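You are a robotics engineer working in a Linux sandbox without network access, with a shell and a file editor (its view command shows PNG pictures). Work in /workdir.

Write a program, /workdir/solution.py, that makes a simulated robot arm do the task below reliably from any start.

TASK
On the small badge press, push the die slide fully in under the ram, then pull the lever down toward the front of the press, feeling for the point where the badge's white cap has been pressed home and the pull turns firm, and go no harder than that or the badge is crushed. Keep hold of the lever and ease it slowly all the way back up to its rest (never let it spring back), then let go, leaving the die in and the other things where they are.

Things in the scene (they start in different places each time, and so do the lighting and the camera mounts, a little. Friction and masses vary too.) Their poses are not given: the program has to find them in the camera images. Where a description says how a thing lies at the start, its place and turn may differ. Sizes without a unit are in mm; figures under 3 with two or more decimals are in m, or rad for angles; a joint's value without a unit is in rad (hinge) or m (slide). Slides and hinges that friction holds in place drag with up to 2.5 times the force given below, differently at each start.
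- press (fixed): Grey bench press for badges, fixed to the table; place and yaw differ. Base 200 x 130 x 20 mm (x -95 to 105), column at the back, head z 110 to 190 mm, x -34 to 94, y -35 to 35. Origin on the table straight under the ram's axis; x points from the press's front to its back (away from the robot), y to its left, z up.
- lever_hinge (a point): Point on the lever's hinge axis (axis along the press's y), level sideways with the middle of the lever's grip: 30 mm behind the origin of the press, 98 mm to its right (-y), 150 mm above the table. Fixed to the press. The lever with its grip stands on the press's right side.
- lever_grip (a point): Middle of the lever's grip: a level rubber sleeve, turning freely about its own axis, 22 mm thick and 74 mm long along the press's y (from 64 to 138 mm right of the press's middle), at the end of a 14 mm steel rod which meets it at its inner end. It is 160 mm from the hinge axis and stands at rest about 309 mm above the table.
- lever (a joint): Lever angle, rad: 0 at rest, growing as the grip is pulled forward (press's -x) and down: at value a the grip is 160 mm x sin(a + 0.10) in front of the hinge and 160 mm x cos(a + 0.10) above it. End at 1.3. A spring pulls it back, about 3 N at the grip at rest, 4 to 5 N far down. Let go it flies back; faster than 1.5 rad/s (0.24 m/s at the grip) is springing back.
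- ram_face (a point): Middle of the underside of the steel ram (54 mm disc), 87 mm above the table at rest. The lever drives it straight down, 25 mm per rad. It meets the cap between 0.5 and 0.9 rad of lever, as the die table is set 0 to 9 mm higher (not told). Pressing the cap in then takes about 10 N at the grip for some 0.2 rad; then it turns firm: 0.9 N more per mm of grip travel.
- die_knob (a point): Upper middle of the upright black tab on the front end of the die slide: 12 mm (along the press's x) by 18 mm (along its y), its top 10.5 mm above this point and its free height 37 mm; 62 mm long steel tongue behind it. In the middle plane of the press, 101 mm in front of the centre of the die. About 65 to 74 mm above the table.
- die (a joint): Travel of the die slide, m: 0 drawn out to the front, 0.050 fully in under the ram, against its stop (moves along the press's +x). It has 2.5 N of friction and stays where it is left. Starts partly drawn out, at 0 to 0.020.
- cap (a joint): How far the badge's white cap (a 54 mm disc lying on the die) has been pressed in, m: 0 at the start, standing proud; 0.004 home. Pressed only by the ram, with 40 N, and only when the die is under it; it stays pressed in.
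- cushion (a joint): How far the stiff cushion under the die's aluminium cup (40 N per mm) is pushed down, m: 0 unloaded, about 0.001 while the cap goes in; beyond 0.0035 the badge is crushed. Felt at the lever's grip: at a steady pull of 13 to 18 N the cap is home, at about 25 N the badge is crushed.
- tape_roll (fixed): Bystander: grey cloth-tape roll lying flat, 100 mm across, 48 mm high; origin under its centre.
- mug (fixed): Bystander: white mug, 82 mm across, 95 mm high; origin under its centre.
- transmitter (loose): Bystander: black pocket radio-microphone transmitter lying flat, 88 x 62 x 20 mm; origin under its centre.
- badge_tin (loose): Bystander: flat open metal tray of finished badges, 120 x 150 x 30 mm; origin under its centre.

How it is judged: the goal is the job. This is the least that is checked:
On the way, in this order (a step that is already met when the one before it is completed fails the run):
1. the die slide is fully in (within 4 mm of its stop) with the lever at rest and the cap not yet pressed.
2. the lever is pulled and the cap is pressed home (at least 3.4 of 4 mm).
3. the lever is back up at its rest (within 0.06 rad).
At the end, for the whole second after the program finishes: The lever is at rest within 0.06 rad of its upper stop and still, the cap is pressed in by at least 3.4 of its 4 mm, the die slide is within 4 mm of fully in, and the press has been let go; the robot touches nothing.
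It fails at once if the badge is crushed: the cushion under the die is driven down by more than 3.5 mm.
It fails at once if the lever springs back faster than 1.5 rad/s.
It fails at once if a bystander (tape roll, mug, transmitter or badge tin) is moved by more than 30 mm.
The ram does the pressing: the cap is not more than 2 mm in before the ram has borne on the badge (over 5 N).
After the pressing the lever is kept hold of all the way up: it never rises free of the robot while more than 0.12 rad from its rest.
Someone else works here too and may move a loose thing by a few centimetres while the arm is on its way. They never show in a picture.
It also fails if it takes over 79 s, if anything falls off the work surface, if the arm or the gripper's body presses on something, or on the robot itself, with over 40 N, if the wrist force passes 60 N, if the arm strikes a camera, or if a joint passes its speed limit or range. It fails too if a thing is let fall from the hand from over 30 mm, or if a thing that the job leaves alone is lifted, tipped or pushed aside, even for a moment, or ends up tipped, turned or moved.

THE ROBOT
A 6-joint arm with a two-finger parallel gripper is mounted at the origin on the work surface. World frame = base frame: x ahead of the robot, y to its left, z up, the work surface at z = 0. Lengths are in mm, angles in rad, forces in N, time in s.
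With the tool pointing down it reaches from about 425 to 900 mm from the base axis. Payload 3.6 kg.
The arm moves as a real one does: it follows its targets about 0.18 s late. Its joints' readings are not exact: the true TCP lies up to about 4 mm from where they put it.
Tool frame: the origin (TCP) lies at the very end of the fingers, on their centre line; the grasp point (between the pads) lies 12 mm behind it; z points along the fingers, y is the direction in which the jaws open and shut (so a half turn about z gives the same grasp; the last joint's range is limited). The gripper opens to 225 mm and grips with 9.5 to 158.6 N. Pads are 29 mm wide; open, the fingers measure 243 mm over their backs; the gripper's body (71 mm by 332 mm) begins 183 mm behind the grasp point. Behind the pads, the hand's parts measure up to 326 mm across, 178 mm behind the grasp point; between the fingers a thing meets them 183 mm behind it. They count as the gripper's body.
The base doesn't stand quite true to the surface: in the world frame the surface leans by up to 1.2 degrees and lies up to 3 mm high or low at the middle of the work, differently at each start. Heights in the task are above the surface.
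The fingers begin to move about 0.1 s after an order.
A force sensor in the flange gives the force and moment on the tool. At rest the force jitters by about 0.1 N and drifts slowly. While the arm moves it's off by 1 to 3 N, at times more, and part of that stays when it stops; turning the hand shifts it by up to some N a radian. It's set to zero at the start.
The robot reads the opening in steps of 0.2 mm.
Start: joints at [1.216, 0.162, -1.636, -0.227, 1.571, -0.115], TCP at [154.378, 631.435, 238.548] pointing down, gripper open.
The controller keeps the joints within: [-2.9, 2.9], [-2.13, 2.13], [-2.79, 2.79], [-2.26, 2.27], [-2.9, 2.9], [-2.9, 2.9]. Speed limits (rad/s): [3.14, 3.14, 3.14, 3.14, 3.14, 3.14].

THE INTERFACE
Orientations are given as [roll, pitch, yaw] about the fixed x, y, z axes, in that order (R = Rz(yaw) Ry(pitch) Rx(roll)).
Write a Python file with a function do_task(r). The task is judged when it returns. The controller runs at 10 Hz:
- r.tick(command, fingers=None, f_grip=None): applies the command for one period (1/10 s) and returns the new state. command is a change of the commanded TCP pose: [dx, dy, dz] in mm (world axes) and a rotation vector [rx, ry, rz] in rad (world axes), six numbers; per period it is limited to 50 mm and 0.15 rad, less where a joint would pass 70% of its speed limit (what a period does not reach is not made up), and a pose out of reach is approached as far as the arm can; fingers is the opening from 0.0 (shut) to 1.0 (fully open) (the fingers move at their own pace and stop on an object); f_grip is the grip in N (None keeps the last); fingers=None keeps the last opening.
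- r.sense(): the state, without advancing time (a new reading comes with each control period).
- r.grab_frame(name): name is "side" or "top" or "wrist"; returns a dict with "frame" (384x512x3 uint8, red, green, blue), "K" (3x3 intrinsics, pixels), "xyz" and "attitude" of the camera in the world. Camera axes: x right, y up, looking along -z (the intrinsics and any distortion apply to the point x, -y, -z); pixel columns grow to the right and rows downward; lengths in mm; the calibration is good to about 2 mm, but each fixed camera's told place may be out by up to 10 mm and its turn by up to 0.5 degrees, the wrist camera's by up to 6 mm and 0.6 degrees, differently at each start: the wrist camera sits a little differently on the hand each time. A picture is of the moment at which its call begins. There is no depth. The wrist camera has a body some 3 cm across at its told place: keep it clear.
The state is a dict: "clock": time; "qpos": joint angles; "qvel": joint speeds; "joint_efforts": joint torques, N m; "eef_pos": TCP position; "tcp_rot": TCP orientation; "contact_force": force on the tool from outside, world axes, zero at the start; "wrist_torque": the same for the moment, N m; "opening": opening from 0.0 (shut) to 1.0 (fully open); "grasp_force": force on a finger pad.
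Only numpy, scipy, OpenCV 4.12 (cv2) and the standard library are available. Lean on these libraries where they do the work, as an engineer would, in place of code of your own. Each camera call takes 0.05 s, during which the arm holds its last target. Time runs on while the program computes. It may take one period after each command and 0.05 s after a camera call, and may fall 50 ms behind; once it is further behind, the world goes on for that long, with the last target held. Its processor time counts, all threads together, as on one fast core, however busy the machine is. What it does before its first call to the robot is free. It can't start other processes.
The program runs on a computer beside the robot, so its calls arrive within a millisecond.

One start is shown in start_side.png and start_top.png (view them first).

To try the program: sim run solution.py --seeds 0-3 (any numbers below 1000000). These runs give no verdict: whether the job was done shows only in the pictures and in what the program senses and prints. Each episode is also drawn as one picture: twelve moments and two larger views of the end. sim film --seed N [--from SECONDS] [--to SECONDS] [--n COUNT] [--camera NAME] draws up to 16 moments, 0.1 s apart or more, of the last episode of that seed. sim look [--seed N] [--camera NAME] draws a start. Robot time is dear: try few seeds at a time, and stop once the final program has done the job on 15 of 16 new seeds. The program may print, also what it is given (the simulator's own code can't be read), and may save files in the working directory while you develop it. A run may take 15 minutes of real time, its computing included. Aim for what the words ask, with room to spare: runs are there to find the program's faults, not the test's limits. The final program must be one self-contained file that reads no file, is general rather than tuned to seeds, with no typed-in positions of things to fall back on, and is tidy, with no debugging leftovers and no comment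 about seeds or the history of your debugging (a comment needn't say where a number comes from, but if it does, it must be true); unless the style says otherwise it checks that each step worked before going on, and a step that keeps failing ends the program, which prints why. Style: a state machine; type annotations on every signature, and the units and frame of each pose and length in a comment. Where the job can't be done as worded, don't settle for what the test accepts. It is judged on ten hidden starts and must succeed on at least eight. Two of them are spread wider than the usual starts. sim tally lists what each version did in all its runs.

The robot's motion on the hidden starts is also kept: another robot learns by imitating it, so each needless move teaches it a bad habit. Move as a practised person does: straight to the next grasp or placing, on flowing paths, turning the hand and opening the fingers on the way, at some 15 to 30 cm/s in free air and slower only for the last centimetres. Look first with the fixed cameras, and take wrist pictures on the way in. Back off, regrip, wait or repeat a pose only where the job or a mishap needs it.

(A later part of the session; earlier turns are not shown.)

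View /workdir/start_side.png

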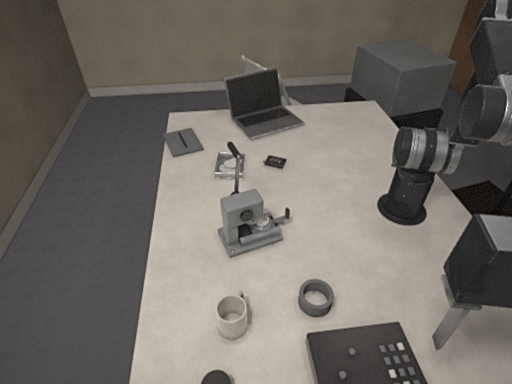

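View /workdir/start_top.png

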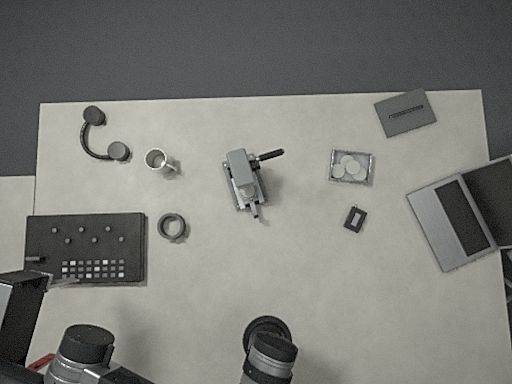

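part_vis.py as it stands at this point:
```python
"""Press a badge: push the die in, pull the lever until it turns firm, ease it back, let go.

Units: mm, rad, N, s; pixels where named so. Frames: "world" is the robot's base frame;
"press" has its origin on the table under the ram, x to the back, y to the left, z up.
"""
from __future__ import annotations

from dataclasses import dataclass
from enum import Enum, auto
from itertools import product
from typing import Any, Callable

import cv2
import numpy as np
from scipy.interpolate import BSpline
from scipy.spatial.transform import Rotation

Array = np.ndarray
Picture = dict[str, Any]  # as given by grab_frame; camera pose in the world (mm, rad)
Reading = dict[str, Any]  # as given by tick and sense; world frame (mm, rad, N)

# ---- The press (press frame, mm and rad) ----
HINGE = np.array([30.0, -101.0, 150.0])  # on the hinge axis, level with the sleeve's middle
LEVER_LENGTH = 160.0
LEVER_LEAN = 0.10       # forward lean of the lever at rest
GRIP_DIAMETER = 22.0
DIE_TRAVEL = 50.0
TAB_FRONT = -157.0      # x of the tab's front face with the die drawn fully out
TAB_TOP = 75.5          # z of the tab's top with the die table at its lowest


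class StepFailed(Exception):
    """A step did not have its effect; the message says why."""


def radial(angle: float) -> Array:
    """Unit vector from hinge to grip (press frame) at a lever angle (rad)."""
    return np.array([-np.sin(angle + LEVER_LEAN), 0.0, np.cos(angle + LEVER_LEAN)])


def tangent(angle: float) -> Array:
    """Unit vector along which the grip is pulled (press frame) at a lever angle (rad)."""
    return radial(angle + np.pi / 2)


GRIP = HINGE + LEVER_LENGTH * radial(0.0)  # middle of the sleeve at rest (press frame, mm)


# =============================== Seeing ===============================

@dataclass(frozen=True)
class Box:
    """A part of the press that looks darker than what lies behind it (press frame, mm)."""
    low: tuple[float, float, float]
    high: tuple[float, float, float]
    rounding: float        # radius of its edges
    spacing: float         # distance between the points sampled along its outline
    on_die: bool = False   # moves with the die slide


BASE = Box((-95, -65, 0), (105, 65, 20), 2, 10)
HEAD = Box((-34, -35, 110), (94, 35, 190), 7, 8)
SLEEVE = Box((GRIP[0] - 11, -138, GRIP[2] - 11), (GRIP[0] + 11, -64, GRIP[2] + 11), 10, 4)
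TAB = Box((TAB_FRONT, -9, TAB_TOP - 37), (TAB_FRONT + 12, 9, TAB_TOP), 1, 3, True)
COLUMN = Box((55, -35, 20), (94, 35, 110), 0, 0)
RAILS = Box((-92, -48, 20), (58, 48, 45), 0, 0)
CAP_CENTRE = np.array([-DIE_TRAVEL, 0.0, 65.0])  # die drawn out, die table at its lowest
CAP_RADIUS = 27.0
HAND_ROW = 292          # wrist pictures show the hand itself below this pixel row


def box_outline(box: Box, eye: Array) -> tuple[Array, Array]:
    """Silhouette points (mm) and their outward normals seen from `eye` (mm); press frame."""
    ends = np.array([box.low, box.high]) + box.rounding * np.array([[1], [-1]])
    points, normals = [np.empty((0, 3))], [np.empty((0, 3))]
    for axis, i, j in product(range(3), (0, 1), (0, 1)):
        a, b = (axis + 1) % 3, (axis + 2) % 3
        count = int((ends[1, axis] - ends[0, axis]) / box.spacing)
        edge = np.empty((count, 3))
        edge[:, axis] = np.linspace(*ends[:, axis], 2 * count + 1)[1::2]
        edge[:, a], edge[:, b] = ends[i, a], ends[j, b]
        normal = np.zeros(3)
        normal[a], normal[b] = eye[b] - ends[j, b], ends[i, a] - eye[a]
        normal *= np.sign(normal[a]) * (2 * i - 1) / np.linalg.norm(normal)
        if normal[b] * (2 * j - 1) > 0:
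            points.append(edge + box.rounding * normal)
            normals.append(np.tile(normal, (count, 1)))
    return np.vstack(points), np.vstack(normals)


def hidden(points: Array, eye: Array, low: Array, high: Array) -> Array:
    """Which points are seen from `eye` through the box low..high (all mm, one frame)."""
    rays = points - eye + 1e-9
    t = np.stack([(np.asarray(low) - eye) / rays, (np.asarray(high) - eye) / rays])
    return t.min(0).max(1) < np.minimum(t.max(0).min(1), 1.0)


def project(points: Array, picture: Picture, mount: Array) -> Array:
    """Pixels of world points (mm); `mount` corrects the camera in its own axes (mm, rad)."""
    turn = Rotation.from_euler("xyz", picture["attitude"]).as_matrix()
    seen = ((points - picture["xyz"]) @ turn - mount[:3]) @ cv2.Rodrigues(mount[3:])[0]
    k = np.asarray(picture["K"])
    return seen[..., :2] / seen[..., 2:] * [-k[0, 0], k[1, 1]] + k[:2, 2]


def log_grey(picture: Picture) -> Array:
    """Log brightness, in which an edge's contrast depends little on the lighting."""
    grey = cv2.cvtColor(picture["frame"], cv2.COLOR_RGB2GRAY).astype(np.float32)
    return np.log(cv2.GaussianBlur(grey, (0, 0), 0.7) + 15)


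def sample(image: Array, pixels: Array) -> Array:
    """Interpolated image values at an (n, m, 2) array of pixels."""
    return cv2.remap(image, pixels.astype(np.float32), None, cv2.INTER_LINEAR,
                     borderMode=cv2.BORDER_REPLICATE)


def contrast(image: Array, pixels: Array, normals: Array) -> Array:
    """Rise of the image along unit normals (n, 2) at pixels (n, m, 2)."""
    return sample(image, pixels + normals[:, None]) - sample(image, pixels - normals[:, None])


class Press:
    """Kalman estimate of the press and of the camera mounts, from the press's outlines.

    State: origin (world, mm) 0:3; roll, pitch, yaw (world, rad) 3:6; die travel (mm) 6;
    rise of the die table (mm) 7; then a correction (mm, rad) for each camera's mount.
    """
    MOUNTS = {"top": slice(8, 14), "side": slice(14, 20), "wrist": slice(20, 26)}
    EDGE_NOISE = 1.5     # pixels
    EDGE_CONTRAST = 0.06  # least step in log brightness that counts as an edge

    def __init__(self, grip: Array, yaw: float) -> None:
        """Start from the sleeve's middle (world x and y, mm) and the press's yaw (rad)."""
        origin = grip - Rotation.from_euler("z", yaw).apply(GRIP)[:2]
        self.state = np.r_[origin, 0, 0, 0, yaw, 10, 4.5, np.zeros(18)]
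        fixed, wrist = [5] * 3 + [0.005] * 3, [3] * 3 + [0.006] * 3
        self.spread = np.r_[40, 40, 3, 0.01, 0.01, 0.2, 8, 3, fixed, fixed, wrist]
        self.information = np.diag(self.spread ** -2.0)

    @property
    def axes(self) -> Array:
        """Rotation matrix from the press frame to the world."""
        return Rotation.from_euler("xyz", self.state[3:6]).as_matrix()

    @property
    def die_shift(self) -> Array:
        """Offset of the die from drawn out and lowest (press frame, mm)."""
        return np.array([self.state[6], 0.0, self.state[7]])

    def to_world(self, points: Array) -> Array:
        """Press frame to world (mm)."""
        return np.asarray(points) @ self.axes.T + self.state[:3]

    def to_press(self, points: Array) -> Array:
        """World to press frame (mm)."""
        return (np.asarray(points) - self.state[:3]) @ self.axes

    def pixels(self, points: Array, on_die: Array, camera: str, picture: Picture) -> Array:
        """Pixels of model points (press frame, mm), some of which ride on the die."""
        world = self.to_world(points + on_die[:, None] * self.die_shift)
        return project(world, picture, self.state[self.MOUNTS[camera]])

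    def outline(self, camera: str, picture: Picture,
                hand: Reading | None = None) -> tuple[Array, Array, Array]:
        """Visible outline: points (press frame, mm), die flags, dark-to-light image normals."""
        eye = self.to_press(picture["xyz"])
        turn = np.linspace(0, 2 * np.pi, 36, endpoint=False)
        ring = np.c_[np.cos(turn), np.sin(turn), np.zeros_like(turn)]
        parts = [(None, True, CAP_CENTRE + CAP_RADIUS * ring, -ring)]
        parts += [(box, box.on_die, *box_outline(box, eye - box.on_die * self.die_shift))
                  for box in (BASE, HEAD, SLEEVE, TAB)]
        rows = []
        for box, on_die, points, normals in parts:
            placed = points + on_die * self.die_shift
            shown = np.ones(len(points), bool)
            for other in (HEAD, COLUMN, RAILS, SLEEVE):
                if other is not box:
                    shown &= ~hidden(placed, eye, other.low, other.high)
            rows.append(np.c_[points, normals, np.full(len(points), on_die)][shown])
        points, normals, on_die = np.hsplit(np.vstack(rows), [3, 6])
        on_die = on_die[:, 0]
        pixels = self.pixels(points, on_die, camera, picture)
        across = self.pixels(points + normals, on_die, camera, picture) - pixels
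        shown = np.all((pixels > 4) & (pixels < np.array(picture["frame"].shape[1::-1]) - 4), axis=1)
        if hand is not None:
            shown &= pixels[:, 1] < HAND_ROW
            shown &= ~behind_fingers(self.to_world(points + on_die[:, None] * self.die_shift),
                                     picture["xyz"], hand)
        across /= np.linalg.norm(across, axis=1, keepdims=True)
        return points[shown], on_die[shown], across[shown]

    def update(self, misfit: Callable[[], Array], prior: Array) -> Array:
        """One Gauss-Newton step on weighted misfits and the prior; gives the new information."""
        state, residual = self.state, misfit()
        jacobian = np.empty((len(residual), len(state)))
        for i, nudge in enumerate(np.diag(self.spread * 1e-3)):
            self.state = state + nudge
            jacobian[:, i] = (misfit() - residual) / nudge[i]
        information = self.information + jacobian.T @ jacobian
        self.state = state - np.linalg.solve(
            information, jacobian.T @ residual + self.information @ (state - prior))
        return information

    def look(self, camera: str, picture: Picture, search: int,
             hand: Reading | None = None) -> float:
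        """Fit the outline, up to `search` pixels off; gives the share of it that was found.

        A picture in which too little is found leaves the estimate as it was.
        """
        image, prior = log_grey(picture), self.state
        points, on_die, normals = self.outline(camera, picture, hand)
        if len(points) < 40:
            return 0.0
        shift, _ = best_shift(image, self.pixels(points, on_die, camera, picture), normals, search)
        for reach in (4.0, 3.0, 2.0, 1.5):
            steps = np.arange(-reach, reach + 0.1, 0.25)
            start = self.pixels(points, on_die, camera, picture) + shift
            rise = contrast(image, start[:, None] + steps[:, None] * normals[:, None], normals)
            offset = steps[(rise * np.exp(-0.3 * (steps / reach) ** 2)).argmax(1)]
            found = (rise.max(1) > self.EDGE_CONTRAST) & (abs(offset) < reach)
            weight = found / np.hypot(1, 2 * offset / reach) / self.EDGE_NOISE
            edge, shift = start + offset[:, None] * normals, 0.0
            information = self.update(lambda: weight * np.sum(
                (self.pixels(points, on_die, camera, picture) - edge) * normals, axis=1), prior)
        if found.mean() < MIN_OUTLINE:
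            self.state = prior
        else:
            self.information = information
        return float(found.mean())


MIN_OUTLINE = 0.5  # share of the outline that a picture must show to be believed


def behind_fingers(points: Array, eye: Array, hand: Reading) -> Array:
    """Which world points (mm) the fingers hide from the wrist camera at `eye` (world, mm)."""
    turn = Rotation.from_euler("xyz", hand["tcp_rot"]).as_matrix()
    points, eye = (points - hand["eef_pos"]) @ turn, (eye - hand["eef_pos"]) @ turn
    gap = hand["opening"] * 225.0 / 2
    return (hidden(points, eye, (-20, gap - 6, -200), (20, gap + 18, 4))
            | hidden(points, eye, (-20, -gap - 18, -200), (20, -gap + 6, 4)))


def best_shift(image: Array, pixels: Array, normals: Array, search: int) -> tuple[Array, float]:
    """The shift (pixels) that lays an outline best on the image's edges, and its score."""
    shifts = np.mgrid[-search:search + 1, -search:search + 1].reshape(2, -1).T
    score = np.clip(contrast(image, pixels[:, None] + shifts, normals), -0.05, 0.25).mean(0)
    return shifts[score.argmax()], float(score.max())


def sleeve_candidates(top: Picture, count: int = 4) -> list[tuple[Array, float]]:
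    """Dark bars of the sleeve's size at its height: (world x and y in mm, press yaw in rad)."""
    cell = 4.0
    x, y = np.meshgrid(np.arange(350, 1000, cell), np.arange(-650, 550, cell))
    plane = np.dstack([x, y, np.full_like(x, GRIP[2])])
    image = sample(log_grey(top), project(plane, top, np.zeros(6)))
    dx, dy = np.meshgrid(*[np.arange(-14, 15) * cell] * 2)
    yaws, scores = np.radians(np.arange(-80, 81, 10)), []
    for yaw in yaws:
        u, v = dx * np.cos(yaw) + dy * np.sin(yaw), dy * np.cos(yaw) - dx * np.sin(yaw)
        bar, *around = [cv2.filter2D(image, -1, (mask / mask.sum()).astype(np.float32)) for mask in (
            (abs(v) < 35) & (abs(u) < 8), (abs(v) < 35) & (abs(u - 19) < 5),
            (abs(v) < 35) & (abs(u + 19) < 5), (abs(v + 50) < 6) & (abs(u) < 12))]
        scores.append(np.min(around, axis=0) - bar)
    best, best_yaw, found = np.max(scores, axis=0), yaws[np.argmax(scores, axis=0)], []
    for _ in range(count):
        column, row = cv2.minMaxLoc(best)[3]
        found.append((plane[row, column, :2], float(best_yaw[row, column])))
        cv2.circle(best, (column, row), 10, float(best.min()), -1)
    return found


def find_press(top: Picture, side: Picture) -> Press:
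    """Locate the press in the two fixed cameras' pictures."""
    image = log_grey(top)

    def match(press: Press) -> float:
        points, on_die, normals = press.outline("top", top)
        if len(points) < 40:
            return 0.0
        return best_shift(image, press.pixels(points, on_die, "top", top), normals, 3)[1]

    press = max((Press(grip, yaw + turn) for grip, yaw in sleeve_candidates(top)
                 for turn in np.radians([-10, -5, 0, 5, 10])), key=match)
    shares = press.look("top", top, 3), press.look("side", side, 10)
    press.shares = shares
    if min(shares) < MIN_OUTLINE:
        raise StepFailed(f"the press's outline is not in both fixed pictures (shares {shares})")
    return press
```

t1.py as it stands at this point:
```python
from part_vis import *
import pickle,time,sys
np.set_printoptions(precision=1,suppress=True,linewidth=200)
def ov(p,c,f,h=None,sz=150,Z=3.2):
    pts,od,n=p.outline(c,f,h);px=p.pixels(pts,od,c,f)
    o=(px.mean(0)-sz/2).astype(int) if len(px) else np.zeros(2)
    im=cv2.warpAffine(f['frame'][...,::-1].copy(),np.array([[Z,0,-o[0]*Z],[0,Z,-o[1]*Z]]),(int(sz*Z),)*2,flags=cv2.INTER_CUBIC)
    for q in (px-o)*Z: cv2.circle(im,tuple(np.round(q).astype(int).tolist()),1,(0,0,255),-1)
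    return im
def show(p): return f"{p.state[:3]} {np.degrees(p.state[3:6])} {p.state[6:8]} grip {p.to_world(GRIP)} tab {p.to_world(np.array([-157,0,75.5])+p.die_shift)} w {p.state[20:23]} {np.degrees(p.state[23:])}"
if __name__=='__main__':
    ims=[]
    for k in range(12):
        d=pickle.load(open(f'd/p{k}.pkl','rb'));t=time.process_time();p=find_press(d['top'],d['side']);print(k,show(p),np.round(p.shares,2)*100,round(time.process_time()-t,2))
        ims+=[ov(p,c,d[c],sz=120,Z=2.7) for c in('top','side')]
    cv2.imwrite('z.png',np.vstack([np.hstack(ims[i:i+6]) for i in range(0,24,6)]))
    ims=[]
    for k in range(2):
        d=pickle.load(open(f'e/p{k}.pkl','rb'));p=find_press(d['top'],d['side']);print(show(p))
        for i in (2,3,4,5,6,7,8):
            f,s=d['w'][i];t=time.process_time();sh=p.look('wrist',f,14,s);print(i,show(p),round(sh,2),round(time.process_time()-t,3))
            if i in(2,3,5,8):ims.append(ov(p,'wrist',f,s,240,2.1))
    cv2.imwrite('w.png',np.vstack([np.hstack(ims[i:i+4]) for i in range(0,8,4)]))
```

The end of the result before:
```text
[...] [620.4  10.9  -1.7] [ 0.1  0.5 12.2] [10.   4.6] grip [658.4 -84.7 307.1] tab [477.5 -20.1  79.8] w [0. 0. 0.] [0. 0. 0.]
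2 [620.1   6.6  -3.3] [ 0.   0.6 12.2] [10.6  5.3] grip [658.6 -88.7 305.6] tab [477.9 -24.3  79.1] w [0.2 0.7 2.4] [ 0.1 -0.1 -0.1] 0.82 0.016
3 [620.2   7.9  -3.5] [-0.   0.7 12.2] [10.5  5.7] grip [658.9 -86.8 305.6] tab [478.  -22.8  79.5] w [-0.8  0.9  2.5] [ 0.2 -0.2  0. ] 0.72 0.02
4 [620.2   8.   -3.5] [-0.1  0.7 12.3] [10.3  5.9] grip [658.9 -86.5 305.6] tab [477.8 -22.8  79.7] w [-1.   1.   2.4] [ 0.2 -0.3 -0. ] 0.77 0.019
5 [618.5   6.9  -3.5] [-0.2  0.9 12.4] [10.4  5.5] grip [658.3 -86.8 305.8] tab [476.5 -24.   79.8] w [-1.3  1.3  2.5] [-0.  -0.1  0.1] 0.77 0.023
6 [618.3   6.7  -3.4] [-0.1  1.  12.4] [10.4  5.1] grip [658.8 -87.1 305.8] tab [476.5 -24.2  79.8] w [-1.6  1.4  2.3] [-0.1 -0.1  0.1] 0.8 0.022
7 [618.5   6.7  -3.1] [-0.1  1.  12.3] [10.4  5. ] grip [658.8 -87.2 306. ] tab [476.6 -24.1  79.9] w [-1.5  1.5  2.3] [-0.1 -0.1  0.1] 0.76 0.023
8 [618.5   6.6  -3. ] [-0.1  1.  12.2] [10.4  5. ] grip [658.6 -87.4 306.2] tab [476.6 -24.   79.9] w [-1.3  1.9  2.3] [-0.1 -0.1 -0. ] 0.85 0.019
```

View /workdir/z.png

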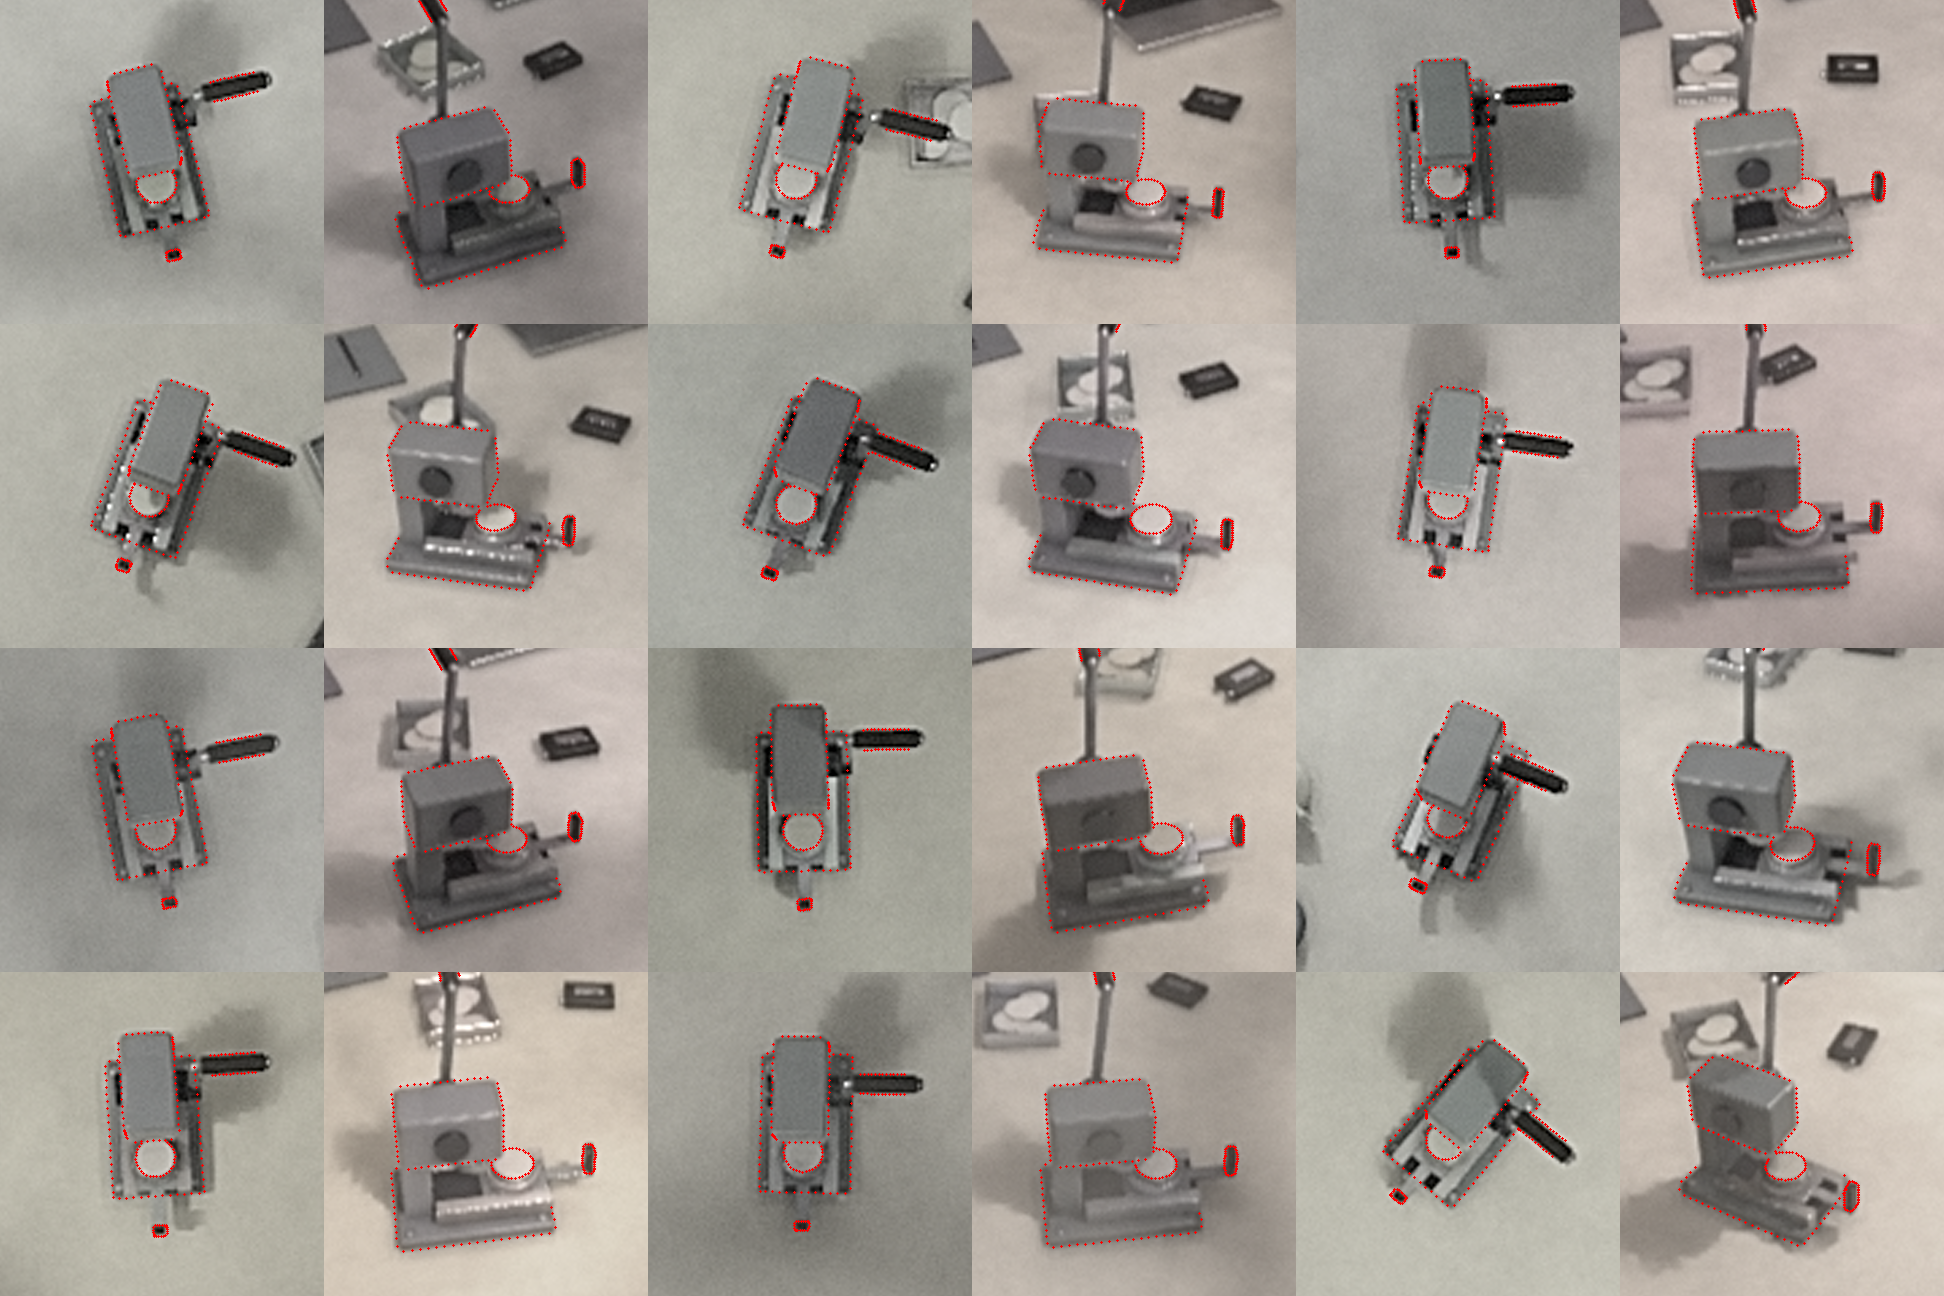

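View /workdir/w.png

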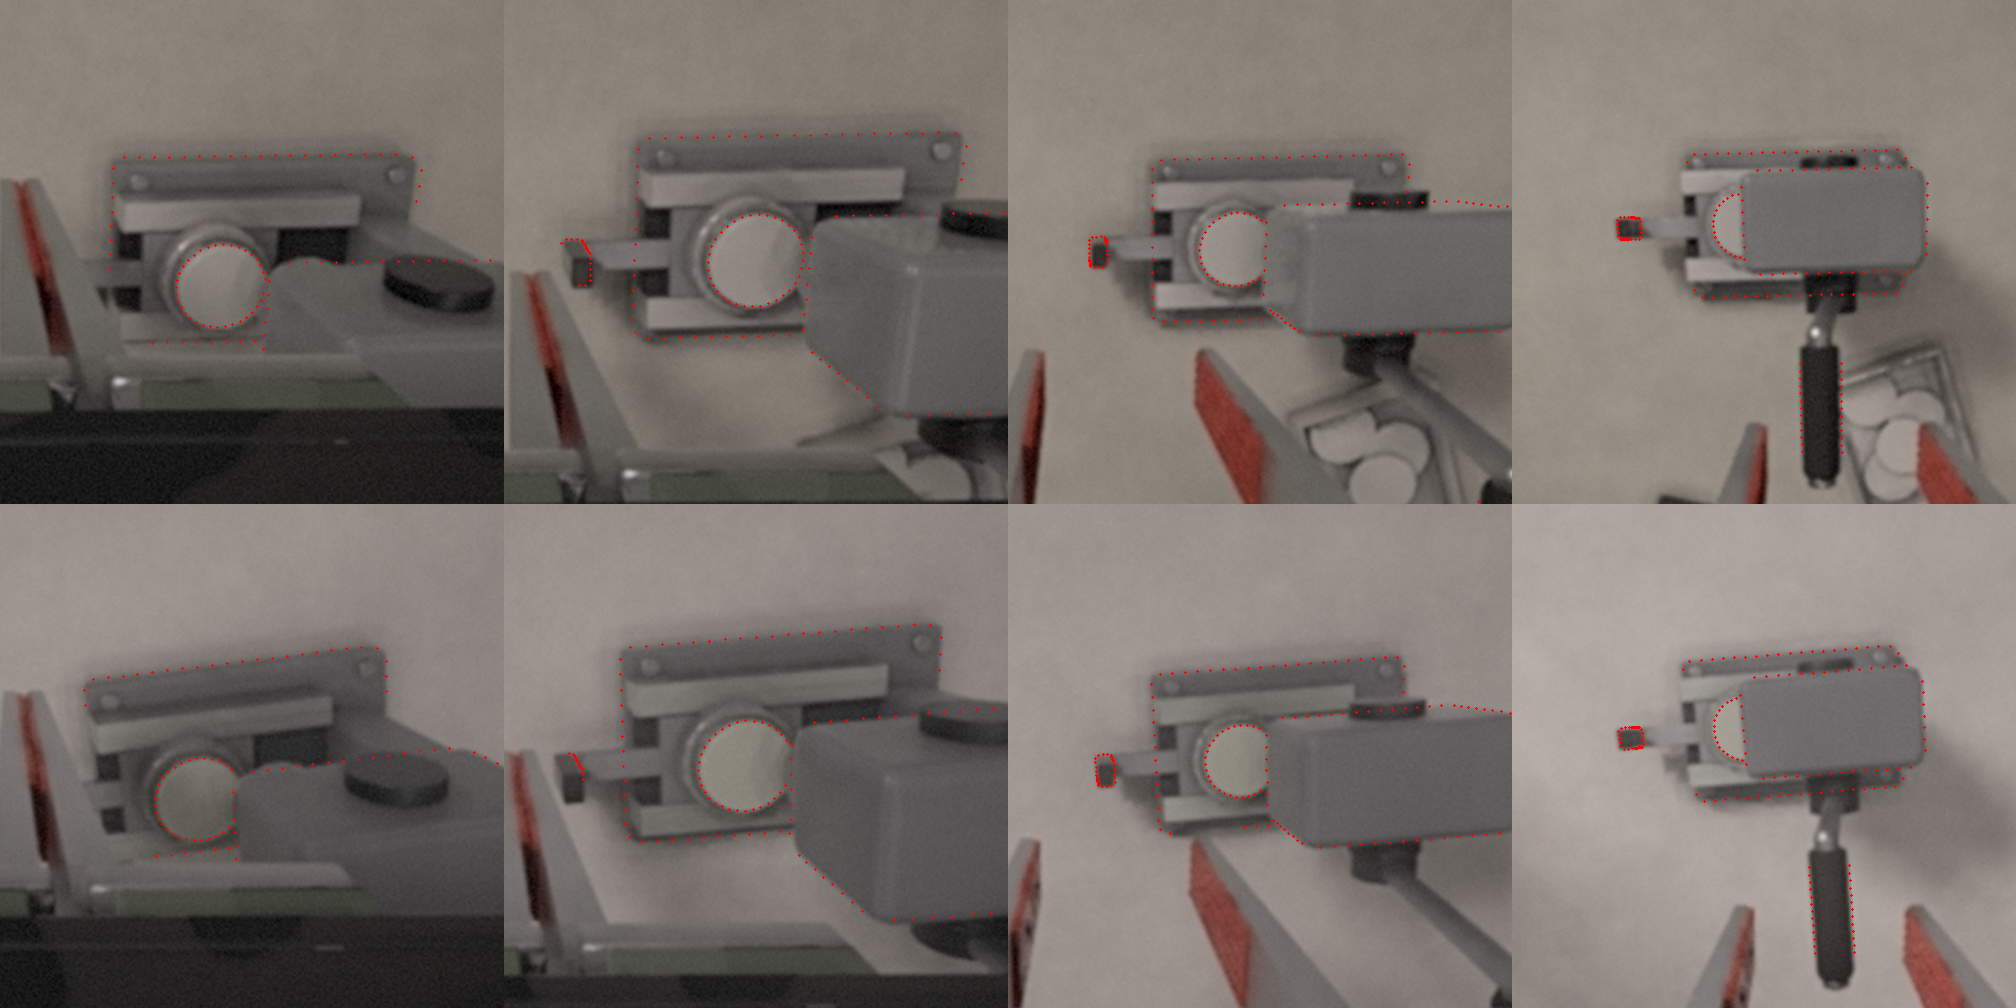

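```bash
cd /workdir; python3 - <<'E'
s=open('part_vis.py').read()
s=s.replace('''`mount` corrects the camera in its own axes (mm, rad)."""''','''`mount` holds the camera's shift (mm) and turn (rad) in
    its own axes and its radial distortion."""''')
s=s.replace("cv2.Rodrigues(mount[3:])[0]","cv2.Rodrigues(mount[3:6])[0]")
s=s.replace('''    k = np.asarray(picture["K"])
    return seen[..., :2] / seen[..., 2:] * [-k[0, 0], k[1, 1]] + k[:2, 2]''','''    flat, k = seen[..., :2] / seen[..., 2:], np.asarray(picture["K"])
    flat *= 1 + mount[6] * np.minimum(np.sum(flat ** 2, axis=-1, keepdims=True), 1.0)
    return flat * [-k[0, 0], k[1, 1]] + k[:2, 2]''')
s=s.replace('slice(8, 14), "side": slice(14, 20), "wrist": slice(20, 26)','slice(8, 15), "side": slice(15, 22), "wrist": slice(22, 29)').replace('np.zeros(18)','np.zeros(21)').replace('top, np.zeros(6)','top, np.zeros(7)')
s=s.replace('[5] * 3 + [0.005] * 3, [3] * 3 + [0.006] * 3','[5] * 3 + [0.005] * 3 + [0.03], [3] * 3 + [0.006] * 3 + [0.05]')
open('part_vis.py','w').write(s)
t=open('t1.py').read().replace('{p.state[20:23]} {np.degrees(p.state[23:])}','{p.state[22:25]} {np.degrees(p.state[25:28])} k {p.state[[14,21,28]]*100}');open('t1.py','w').write(t)
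E
OMP_NUM_THREADS=1 python3 t1.py | tail -16
cat > part_mot.py <<'E'


# =============================== Moving ===============================

PERIOD = 0.1            # s
FULL_OPENING = 225.0    # mm
CRUISE = 280.0          # mm/s in free air
ACCELERATION = 500.0    # mm/s^2, along and across a path


def flowing_path(controls: Array, end_speed: float) -> tuple[Array, Array]:
    """A spline along control points (mm), ending at `end_speed` (mm/s).

    Gives one point (mm, same frame) per control period and the share of the way done at each.
    """
    knots = np.r_[0, 0, 0, np.linspace(0, 1, len(controls) - 2), 1, 1, 1]
    points = BSpline(knots, np.asarray(controls, float), 3)(np.linspace(0, 1, 300))
    way = np.r_[0, np.cumsum(np.linalg.norm(np.diff(points, axis=0), axis=1))]
    bend = np.linalg.norm(np.gradient(np.gradient(points, way, axis=0), way, axis=0), axis=1)
    limit = np.minimum(CRUISE ** 2, ACCELERATION / (bend + 1e-9))
    limit[0], limit[-1] = 0.0, end_speed ** 2
    speed = np.sqrt(np.min(limit + 2 * ACCELERATION * abs(way[:, None] - way), axis=1))
    times = np.r_[0, np.cumsum(2 * np.diff(way) / (speed[1:] + speed[:-1]))]
    done = np.interp(np.linspace(0, times[-1], int(np.ceil(times[-1] / PERIOD)) + 1)[1:], times, way)
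    return np.column_stack([np.interp(done, way, axis) for axis in points.T]), done / way[-1]


def smoothstep(share: float) -> float:
    """Eased blend from 0 to 1."""
    share = float(np.clip(share, 0.0, 1.0))
    return share * share * (3 - 2 * share)


class Arm:
    """Keeps the commanded TCP pose (world frame, mm) and the latest reading."""

    def __init__(self, robot: Any) -> None:
        self.robot = robot
        self.reading: Reading = robot.sense()
        self.target = np.array(self.reading["eef_pos"], float)
        self.attitude = Rotation.from_euler("xyz", self.reading["tcp_rot"])
        self.force_zero = np.zeros(3)

    @property
    def position(self) -> Array:
        """Measured TCP position (world, mm)."""
        return np.asarray(self.reading["eef_pos"])

    @property
    def force(self) -> Array:
        """Force on the hand from outside (world, N)."""
        return np.asarray(self.reading["contact_force"]) - self.force_zero

    @property
    def gap(self) -> float:
        """Distance between the pads (mm)."""
        return float(self.reading["opening"]) * FULL_OPENING

    def step(self, target: Array, attitude: Rotation | None = None, gap: float | None = None,
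             grip: float | None = None) -> None:
        """One period towards a TCP pose (world, mm), finger gap (mm) and grip force (N)."""
        attitude = self.attitude if attitude is None else attitude
        command = np.r_[target - self.target, (attitude * self.attitude.inv()).as_rotvec()]
        self.reading = self.robot.tick(command, None if gap is None else gap / FULL_OPENING, grip)
        self.target, self.attitude = np.array(target), attitude


# =============================== The job ===============================

FINGER_BACK = 10.0      # mm from the TCP to the back of a shut finger, where it meets the tab
PUSH_DEPTH = 20.0       # mm that the fingertips reach below the tab's top
PUSH_LEAN = 0.17        # rad to the left, which keeps the gripper's body clear of the lever's rod
PUSH_RUN_UP = 12.0      # mm
STOP_FORCE = 10.0       # N; more than the slide's friction can be
GRASP_DEPTH = 16.0      # mm that the fingertips reach below the sleeve's axis
GRASP_GAP = 56.0        # mm between the pads on the way to and from the sleeve
LIGHT_GRIP = 15.0       # N
FIRM_GRIP = 50.0        # N
YIELD = 0.01            # mm per period that the hand gives way to each N across the lever's arc


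class State(Enum):
    FIND_PRESS = auto()
    REACH_DIE = auto()
    PUSH_DIE = auto()
    REACH_LEVER = auto()
    GRASP_LEVER = auto()
    PULL_LEVER = auto()
    RAISE_LEVER = auto()
    LET_GO = auto()
    DONE = auto()


class BadgeJob:
    """The state machine: each handler does one step, checks it and names the next state."""

    press: Press
    hinge: Array   # centre of the arc that the TCP follows with the lever in hand (press, mm)
    angle: float   # commanded lever angle (rad)

    def __init__(self, robot: Any) -> None:
        self.robot = robot
        self.arm = Arm(robot)

    def run(self) -> None:
        """Go through the states until the job is done or a step fails."""
        handlers: dict[State, Callable[[], State]] = {
            State.FIND_PRESS: self.find_press, State.REACH_DIE: self.reach_die,
            State.PUSH_DIE: self.push_die, State.REACH_LEVER: self.reach_lever,
            State.GRASP_LEVER: self.grasp_lever, State.PULL_LEVER: self.pull_lever,
            State.RAISE_LEVER: self.raise_lever, State.LET_GO: self.let_go,
        }
        state = State.FIND_PRESS
        try:
            while state is not State.DONE:
                print(state.name, round(self.arm.reading["clock"],2))
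                state = handlers[state]()
        except StepFailed as failure:
            print(f"Stopped in {state.name}: {failure}")

    def hand_attitude(self, lean: float) -> Rotation:
        """Hand pointing down (world), jaws along the press's x, leaning left by `lean` (rad)."""
        return Rotation.from_matrix(self.press.axes) * Rotation.from_euler("xzx", [np.pi, np.pi / 2, -lean])

    def glide(self, controls: list[Array], lean: float, gap: float, end_speed: float = 0.0,
              looks: tuple[float, ...] = ()) -> list[float]:
        arm, press = self.arm, self.press
        points, shares = flowing_path(np.array([press.to_press(arm.target), *controls]), end_speed)
        start, pending, seen, carry = arm.attitude, list(looks), [], np.zeros(3)
        for point, share in zip(points, shares):
            turn = (self.hand_attitude(lean) * start.inv()).as_rotvec() * smoothstep(share / 0.8)
            carry *= 0.6
            arm.step(press.to_world(point) + carry, Rotation.from_rotvec(turn) * start, gap)
            if pending and np.linalg.norm(points[-1] - point) < pending[0]:
                pending.pop(0)
                carry += press.to_world(point)
                seen.append(press.look("wrist", self.robot.grab_frame("wrist"), 12, arm.reading))
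                carry -= press.to_world(point)
                print('look',np.round(press.to_press(arm.position)),round(seen[-1],2),np.round(carry,1),np.round(press.state[:8],3).tolist(),round(press.state[28],3))
        return seen

    def find_press(self) -> State:
        self.press = find_press(self.robot.grab_frame("top"), self.robot.grab_frame("side"))
        return State.REACH_DIE

    def reach_die(self) -> State:
        press, start = self.press, self.arm.target
        ready = press.die_shift + [TAB_FRONT - FINGER_BACK - PUSH_RUN_UP, 0, TAB_TOP - PUSH_DEPTH]
        above = press.to_world(ready + [-15, 70, 120])
        halfway = (start + above) / 2
        halfway[:2] *= (np.hypot(*start[:2]) + np.hypot(*above[:2])) / 2 / np.hypot(*halfway[:2])
        seen = self.glide([press.to_press(halfway), press.to_press(above), ready + [-20, 0, 15], ready],
                          PUSH_LEAN, 0.0, 50.0, looks=(130.0, 50.0))
        return State.PUSH_DIE

    def push_die(self) -> State:
        arm, press = self.arm, self.press
        point = press.to_press(arm.target)
        stop = TAB_FRONT + DIE_TRAVEL - FINGER_BACK
        while True:
            point[0] += np.clip(3.0 * (stop - 6 - point[0]), 8.0, 50.0) * PERIOD
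            arm.step(press.to_world(point), grip=FIRM_GRIP)
            if -(arm.force @ press.axes)[0] > STOP_FORCE:
                break
            if point[0] > stop + 15:
                raise StepFailed("no stop")
        print('stop at', press.to_press(arm.position)[0]-stop)
        press.state[6] = DIE_TRAVEL
        return State.REACH_LEVER

    def reach_lever(self) -> State:
        here, grasp = self.press.to_press(self.arm.target), GRIP - [0, 0, GRASP_DEPTH]
        self.glide([here + [-20, 0, 10], here + [-15, 0, 160], grasp + [-95, 0, 80], grasp + [0, 0, 75], grasp],
                   0.0, GRASP_GAP, looks=(150.0, 65.0))
        return State.GRASP_LEVER

    def grasp_lever(self) -> State:
        arm, press = self.arm, self.press
        target=press.to_world(GRIP - [0, 0, GRASP_DEPTH])
        for _ in range(3):
            arm.step(target, gap=GRIP_DIAMETER+10, grip=LIGHT_GRIP)
        arm.force_zero = np.array(arm.reading["contact_force"])
        for _ in range(4):
            arm.step(target, gap=0)
        for _ in range(2):
            arm.step(target, grip=FIRM_GRIP)
        self.hinge, self.angle = press.to_press(target) - LEVER_LENGTH * radial(0), 0.0
        return State.PULL_LEVER

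    def swing(self, speed: float) -> tuple[float, float]:
        arm, press = self.arm, self.press
        self.angle += speed * PERIOD / LEVER_LENGTH
        arm.step(press.to_world(self.hinge + LEVER_LENGTH * radial(self.angle)))
        x, _, z = press.to_press(arm.position) - self.hinge
        angle = float(np.arctan2(-x, z)) - LEVER_LEAN
        force = arm.force @ press.axes
        pull = -float(force @ tangent(angle))
        self.hinge += YIELD * (force + pull * tangent(angle))
        print(f"L {arm.reading['clock']:.2f} c{self.angle:.3f} a{angle:.3f} pull {pull:.1f} rad {force@radial(angle):.1f} lat {force[1]:.1f} dr {np.hypot(x,z)-160:.2f} gap {arm.gap:.1f} gf {arm.reading['grasp_force']:.0f}",np.round(self.hinge-HINGE,1))
        return angle, pull

    def pull_lever(self) -> State:
        speed=0
        while self.angle<1.28:
            speed=min(speed+10, 50 if self.angle<0.45 else 15)
            angle,pull=self.swing(speed)
            if pull>14.5: break
        for _ in range(5): self.swing(0)
        return State.RAISE_LEVER

    def raise_lever(self) -> State:
        speed=0
        while self.angle>-0.06:
            speed=min(speed+10, np.clip(2*(self.angle-0.04)*160,8,60))
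            angle,pull=self.swing(-speed)
            if angle<0.08 and pull<-2: break
        return State.LET_GO

    def let_go(self) -> State:
        arm=self.arm
        for gap in (22,23,25,30,GRASP_GAP,GRASP_GAP): arm.step(arm.target,gap=gap)
        here=self.press.to_press(arm.target)
        self.glide([here+[0,0,20],here+[0,0,40],here+[0,0,60]],0.0,GRASP_GAP)
        return State.DONE


def do_task(r: Any) -> None:
    """Entry point."""
    BadgeJob(r).run()
E
cat > logwrap.py <<'E'

_inner = do_task
def do_task(r):
    import pickle, os, time
    log={'t':[],'f':[]}
    class W:
        def sense(s): return r.sense()
        def tick(s,c,f=None,g=None):
            x=r.tick(c,f,g); log['t'].append((np.array(c),f,g,x)); return x
        def grab_frame(s,n):
            x=r.grab_frame(n); log['f'].append((n,x,r.sense())); return x
    try: _inner(W())
    finally:
        k=int(abs(log['f'][0][1]['xyz'][0]*10)); print('log',k)
        pickle.dump(log,open(f'logs/{k}.pkl','wb'))
E
mkdir -p logs; cat part_vis.py part_mot.py logwrap.py > dev.py; sim run dev.py --seeds 0
```

```text
[615.7 -98.5  -0.9] [  0.2   0.1 -15.4] [8. 3.] grip [ 602.3 -201.   307.9] tab [472.1 -59.2  77.8] w [0. 0. 0.] [0. 0. 0.] k [-0.2 -0.1  0. ]
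2 [613.3 -98.9  -0.3] [  0.1   0.1 -15.2] [8.6 3.5] grip [ 600.9 -200.6  308.7] tab [470.1 -60.2  78.9] w [ 0.4  0.4 -0.5] [ 0.2 -0.1 -0.2] k [-0.2 -0.1 -2.3] 0.8 0.022
3 [613.9 -99.2  -0.5] [  0.1   0.1 -15. ] [8.4 4. ] grip [ 601.7 -201.3  308.4] tab [470.4 -61.   79.3] w [ 0.2  0.5 -0.5] [ 0.1 -0.2 -0.2] k [-0.2 -0.1 -2. ] 0.71 0.026
4 [614.  -99.4  -0.5] [  0.1   0.1 -14.9] [8.4 4.2] grip [ 602.  -201.6  308.4] tab [470.5 -61.5  79.4] w [ 0.1  0.5 -0.5] [ 0.1 -0.2 -0.2] k [-0.2 -0.1 -1.8] 0.71 0.025
5 [ 612.8 -100.1   -0.5] [  0.2   0.4 -14.8] [8.4 3.4] grip [ 602.2 -202.6  308.4] tab [469.6 -62.4  79.3] w [-0.2  0.7 -0.9] [-0.1 -0.1 -0.1] k [-0.4 -0.2 -1.7] 0.73 0.029
6 [ 613.3 -100.    -0.5] [  0.2   0.3 -14.8] [8.5 3.5] grip [ 602.1 -202.8  308.2] tab [470.  -62.4  79.2] w [-0.1  0.7 -0.8] [-0.1 -0.2 -0.2] k [-0.3 -0.1 -1.6] 0.75 0.03
7 [ 613.4 -100.1   -0.5] [  0.3   0.3 -14.9] [8.6 3.3] grip [ 602.1 -203.2  308.1] tab [470.2 -62.5  79. ] w [-0.2  0.8 -0.5] [-0.1 -0.2 -0.2] k [-0.3 -0.1 -1.3] 0.72 0.031
8 [ 613.3 -100.1    0. ] [  0.3   0.2 -14.9] [8.8 3. ] grip [ 601.7 -202.9  308.7] tab [470.3 -62.4  79.1] w [-0.1  0.9 -0.8] [-0.1 -0.2 -0.3] k [-0.3 -0.1 -1.5] 0.84 0.028
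[620.3  10.8  -1.8] [ 0.1  0.5 12.2] [10.   4.7] grip [658.4 -84.9 307.1] tab [477.4 -20.3  79.8] w [0. 0. 0.] [0. 0. 0.] k [-0.1 -0.5  0. ]
2 [619.8   7.4  -2.3] [ 0.   0.6 12.3] [10.2  5.1] grip [658.  -87.7 306.7] tab [477.2 -23.7  79.8] w [0.3 0.7 0.9] [ 0.1 -0.1 -0. ] k [-0.1 -0.4 -3.2] 0.83 0.024
3 [620.    8.5  -2.5] [-0.1  0.6 12.3] [10.1  5.5] grip [658.2 -86.1 306.6] tab [477.2 -22.6  80. ] w [-0.5  1.   1.2] [ 0.2 -0.1  0.1] k [-0.1 -0.5 -2.7] 0.71 0.026
4 [619.8   8.6  -2.8] [-0.1  0.6 12.4] [10.   5.8] grip [658.1 -85.9 306.5] tab [477.  -22.6  80.1] w [-0.8  1.   1.4] [ 0.2 -0.2  0. ] k [-0.1 -0.5 -2.1] 0.76 0.026
5 [618.6   7.7  -2.7] [-0.2  0.7 12.4] [10.1  5.5] grip [657.6 -86.1 306.6] tab [476.1 -23.5  80.1] w [-1.   1.3  1.4] [ 0.  -0.   0.1] k [-0.2 -0.4 -2.2] 0.74 0.03
6 [618.3   7.6  -2.6] [-0.1  0.9 12.4] [10.1  4.8] grip [658.6 -86.5 306.5] tab [476.1 -23.7  80.1] w [-1.4  1.5  1.2] [-0.  -0.1  0.1] k [-0.2 -0.4 -1.9] 0.79 0.028
7 [618.5   7.5  -2.4] [-0.1  0.9 12.4] [10.2  4.8] grip [658.6 -86.6 306.6] tab [476.3 -23.6  80.1] w [-1.4  1.7  1.3] [-0.  -0.1  0.1] k [-0.2 -0.4 -1.8] 0.76 0.028
8 [618.5   7.4  -2.2] [-0.1  0.9 12.3] [10.2  4.6] grip [658.3 -86.7 306.9] tab [476.3 -23.5  80.2] w [-1.2  2.   1.2] [-0.  -0.1 -0. ] k [-0.2 -0.3 -1.9] 0.85 0.028
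seed 0: stopped at 6.11 s: the force at the wrist passed 60 N (6.11 s, 0.17 s of it while the program computed)
  peaks (forces smoothed over 0.04 s; joint_speed as a share of its limit): {'wrist_N': 61.66, 'joint_speed': 0.22}
  printed:
    FIND_PRESS 0.0
    REACH_DIE 0.0
    look [-217.  119.  150.] 0.76 [ 3.9  1.2 -0.2] [612.213, -99.156, -0.598, -0.0, 0.002, -0.263, 9.021, 2.919] -0.011
    look [-194.   48.  115.] 0.79 [ 0.3 -0.3 -1.1] [612.867, -98.397, 0.529, -0.004, 0.003, -0.261, 9.21, 2.757] -0.013
    PUSH_DIE 3.77
    stop at -2.8401876002223787
    REACH_LEVER 5.97
    log 4116
seed 0 drawn, picture: /workdir/pics/film_15_0.png
1 run
```

```bash
cd /workdir; cat > lg.py <<'E'
import pickle,sys,numpy as np
from scipy.spatial.transform import Rotation as R
np.set_printoptions(precision=2,suppress=True,linewidth=200)
L=pickle.load(open(f'logs/{sys.argv[1]}.pkl','rb'));a,b=map(float,sys.argv[2:4])
p=L['f'][0][2]['eef_pos'].copy()
for c,f,g,s in L['t']:
    p+=c[:3]
    if a<=s['clock']<=b:
        M=R.from_euler('z',s['tcp_rot'][2]-np.pi/2).as_matrix()
        print(f"{s['clock']:.2f}",c[:3]@M,s['eef_pos']@M,(p-s['eef_pos'])@M,s['contact_force']@M,round(s['opening']*225,1),round(s['grasp_force'],1),s['tcp_rot'])
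E
python3 lg.py 4116 3.2 7
```

View /workdir/pics/film_15_0.png

```text
3.23 [  6.2  -23.51 -13.79] [410.58 154.22 138.75] [  8.78 -35.36 -21.66] [ 0.26 -0.43  0.62] 0.4 0.0 [3.14 0.16 1.3 ]
3.33 [  5.79 -20.84 -15.69] [417.28 134.26 128.9 ] [  8.18 -37.36 -27.5 ] [ 1.04 -0.09 -0.16] 0.4 0.0 [3.14 0.16 1.3 ]
3.42 [  4.98 -15.3  -15.05] [423.51 113.38 115.62] [  7.12 -32.6  -29.27] [-0.1  -0.91 -0.27] 0.4 0.0 [3.14 0.16 1.3 ]
3.58 [  5.12  -9.55 -12.64] [430.07  89.64  96.51] [  5.76 -18.88 -22.8 ] [-0.14 -1.21 -1.39] 0.4 0.0 [3.14 0.17 1.31]
3.67 [ 5.56 -4.59 -9.49] [434.48  79.09  85.95] [  7.01 -13.54 -21.72] [-0.73 -0.99 -1.25] 0.4 0.0 [3.14 0.17 1.31]
3.77 [ 5.04 -0.93 -5.02] [439.26  71.53  75.96] [  7.34  -7.4  -16.75] [ 0.1  -1.43 -1.59] 0.4 0.0 [3.14 0.17 1.31]
3.88 [ 5.    0.01 -0.01] [444.04  67.49  68.63] [ 7.59 -3.57 -9.44] [-0.06 -0.56 -1.93] 0.4 0.0 [3.14 0.17 1.31]
3.98 [ 5.    0.   -0.01] [446.99  64.91  63.1 ] [ 9.71 -1.48 -3.92] [ 0.77 -0.46 -0.68] 0.4 0.0 [3.14 0.17 1.31]
4.08 [ 5.   -0.   -0.01] [448.72  63.09  58.66] [13.09 -0.44  0.51] [-1.11 -0.32 -2.4 ] 0.4 0.0 [-3.13  0.17  1.31]
4.17 [ 5.   -0.   -0.01] [455.11  62.91  58.58] [11.7  -0.3   0.57] [-0.16 -0.43 -1.19] 0.4 0.0 [-3.14  0.17  1.31]
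4.28 [ 5.   -0.   -0.01] [461.05  62.91  58.72] [10.77 -0.33  0.42] [-6.59 -0.71  3.84] 0.4 3.2 [-3.14  0.17  1.31]
4.38 [ 5.   -0.   -0.01] [466.33  62.88  58.7 ] [10.49 -0.35  0.43] [-6.93 -0.28  2.84] 0.4 3.2 [-3.14  0.17  1.31]
4.47 [ 5.   -0.   -0.01] [471.45  62.9   58.7 ] [10.37 -0.37  0.42] [-6.51  0.05  1.91] 0.4 3.2 [-3.14  0.17  1.31]
4.58 [ 3.87 -0.   -0.01] [476.48  62.96  58.71] [ 9.21 -0.41  0.4 ] [-6.48 -0.44  0.47] 0.4 3.2 [-3.14  0.17  1.31]
4.67 [ 2.71 -0.   -0.01] [480.97  63.01  58.7 ] [ 7.42 -0.43  0.4 ] [-6.33 -0.7  -0.96] 0.4 3.1 [-3.14  0.17  1.31]
4.78 [ 1.9 -0.  -0. ] [484.55  63.05  58.71] [ 5.74 -0.45  0.39] [-6.27 -1.1  -1.84] 0.4 3.1 [-3.14  0.17  1.31]
4.88 [ 1.33 -0.   -0.  ] [487.24  63.09  58.72] [ 4.38 -0.46  0.37] [-6.1  -0.95 -2.99] 0.4 3.0 [-3.14  0.17  1.31]
4.97 [ 0.93 -0.   -0.  ] [489.16  63.11  58.72] [ 3.38 -0.46  0.37] [-6.2 -0.9 -4. ] 0.4 3.0 [-3.14  0.17  1.31]
5.08 [ 0.8 -0.  -0. ] [490.55  63.14  58.72] [ 2.79 -0.48  0.37] [-6.11 -1.01 -4.35] 0.4 3.0 [-3.14  0.17  1.31]
5.17 [ 0.8 -0.  -0. ] [491.63  63.16  58.73] [ 2.51 -0.48  0.35] [-6.53 -1.32 -4.55] 0.4 3.0 [-3.14  0.17  1.31]
5.28 [ 0.8 -0.  -0. ] [492.53  63.17  58.72] [ 2.4  -0.48  0.36] [-6.41 -1.18 -4.96] 0.4 2.9 [-3.14  0.17  1.31]
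5.38 [ 0.8 -0.  -0. ] [493.4   63.19  58.74] [ 2.33 -0.47  0.35] [-6.45 -0.65 -5.39] 0.4 2.9 [-3.14  0.17  1.31]
5.47 [ 0.8 -0.  -0. ] [494.24  63.21  58.73] [ 2.29 -0.5   0.35] [-6.46 -1.01 -5.79] 0.4 2.9 [-3.14  0.17  1.31]
5.58 [ 0.8 -0.  -0. ] [495.08  63.22  58.73] [ 2.26 -0.51  0.35] [-6.3  -0.92 -6.54] 0.4 2.9 [-3.14  0.17  1.31]
5.67 [ 0.8 -0.  -0. ] [495.93  63.24  58.75] [ 2.2  -0.51  0.33] [-6.01 -0.93 -6.55] 0.4 2.9 [-3.14  0.17  1.31]
5.78 [ 0.8 -0.  -0. ] [496.77  63.26  58.75] [ 2.16 -0.51  0.33] [-6.23 -1.11 -6.79] 0.4 2.9 [-3.14  0.17  1.31]
5.88 [ 0.8 -0.  -0. ] [497.58  63.27  58.73] [ 2.15 -0.51  0.35] [-6.19 -1.18 -7.48] 0.4 2.9 [-3.14  0.17  1.31]
5.97 [ 0.8 -0.  -0. ] [497.87  63.19  58.5 ] [ 2.66 -0.49  0.57] [-28.05  -0.42  14.49] 0.4 14.1 [-3.14  0.17  1.31]
6.08 [-2.    0.01  1.29] [497.9   63.09  58.45] [ 0.64 -0.46  1.9 ] [-36.02   0.94  23.15] 0.4 18.3 [-3.14  0.17  1.31]
```

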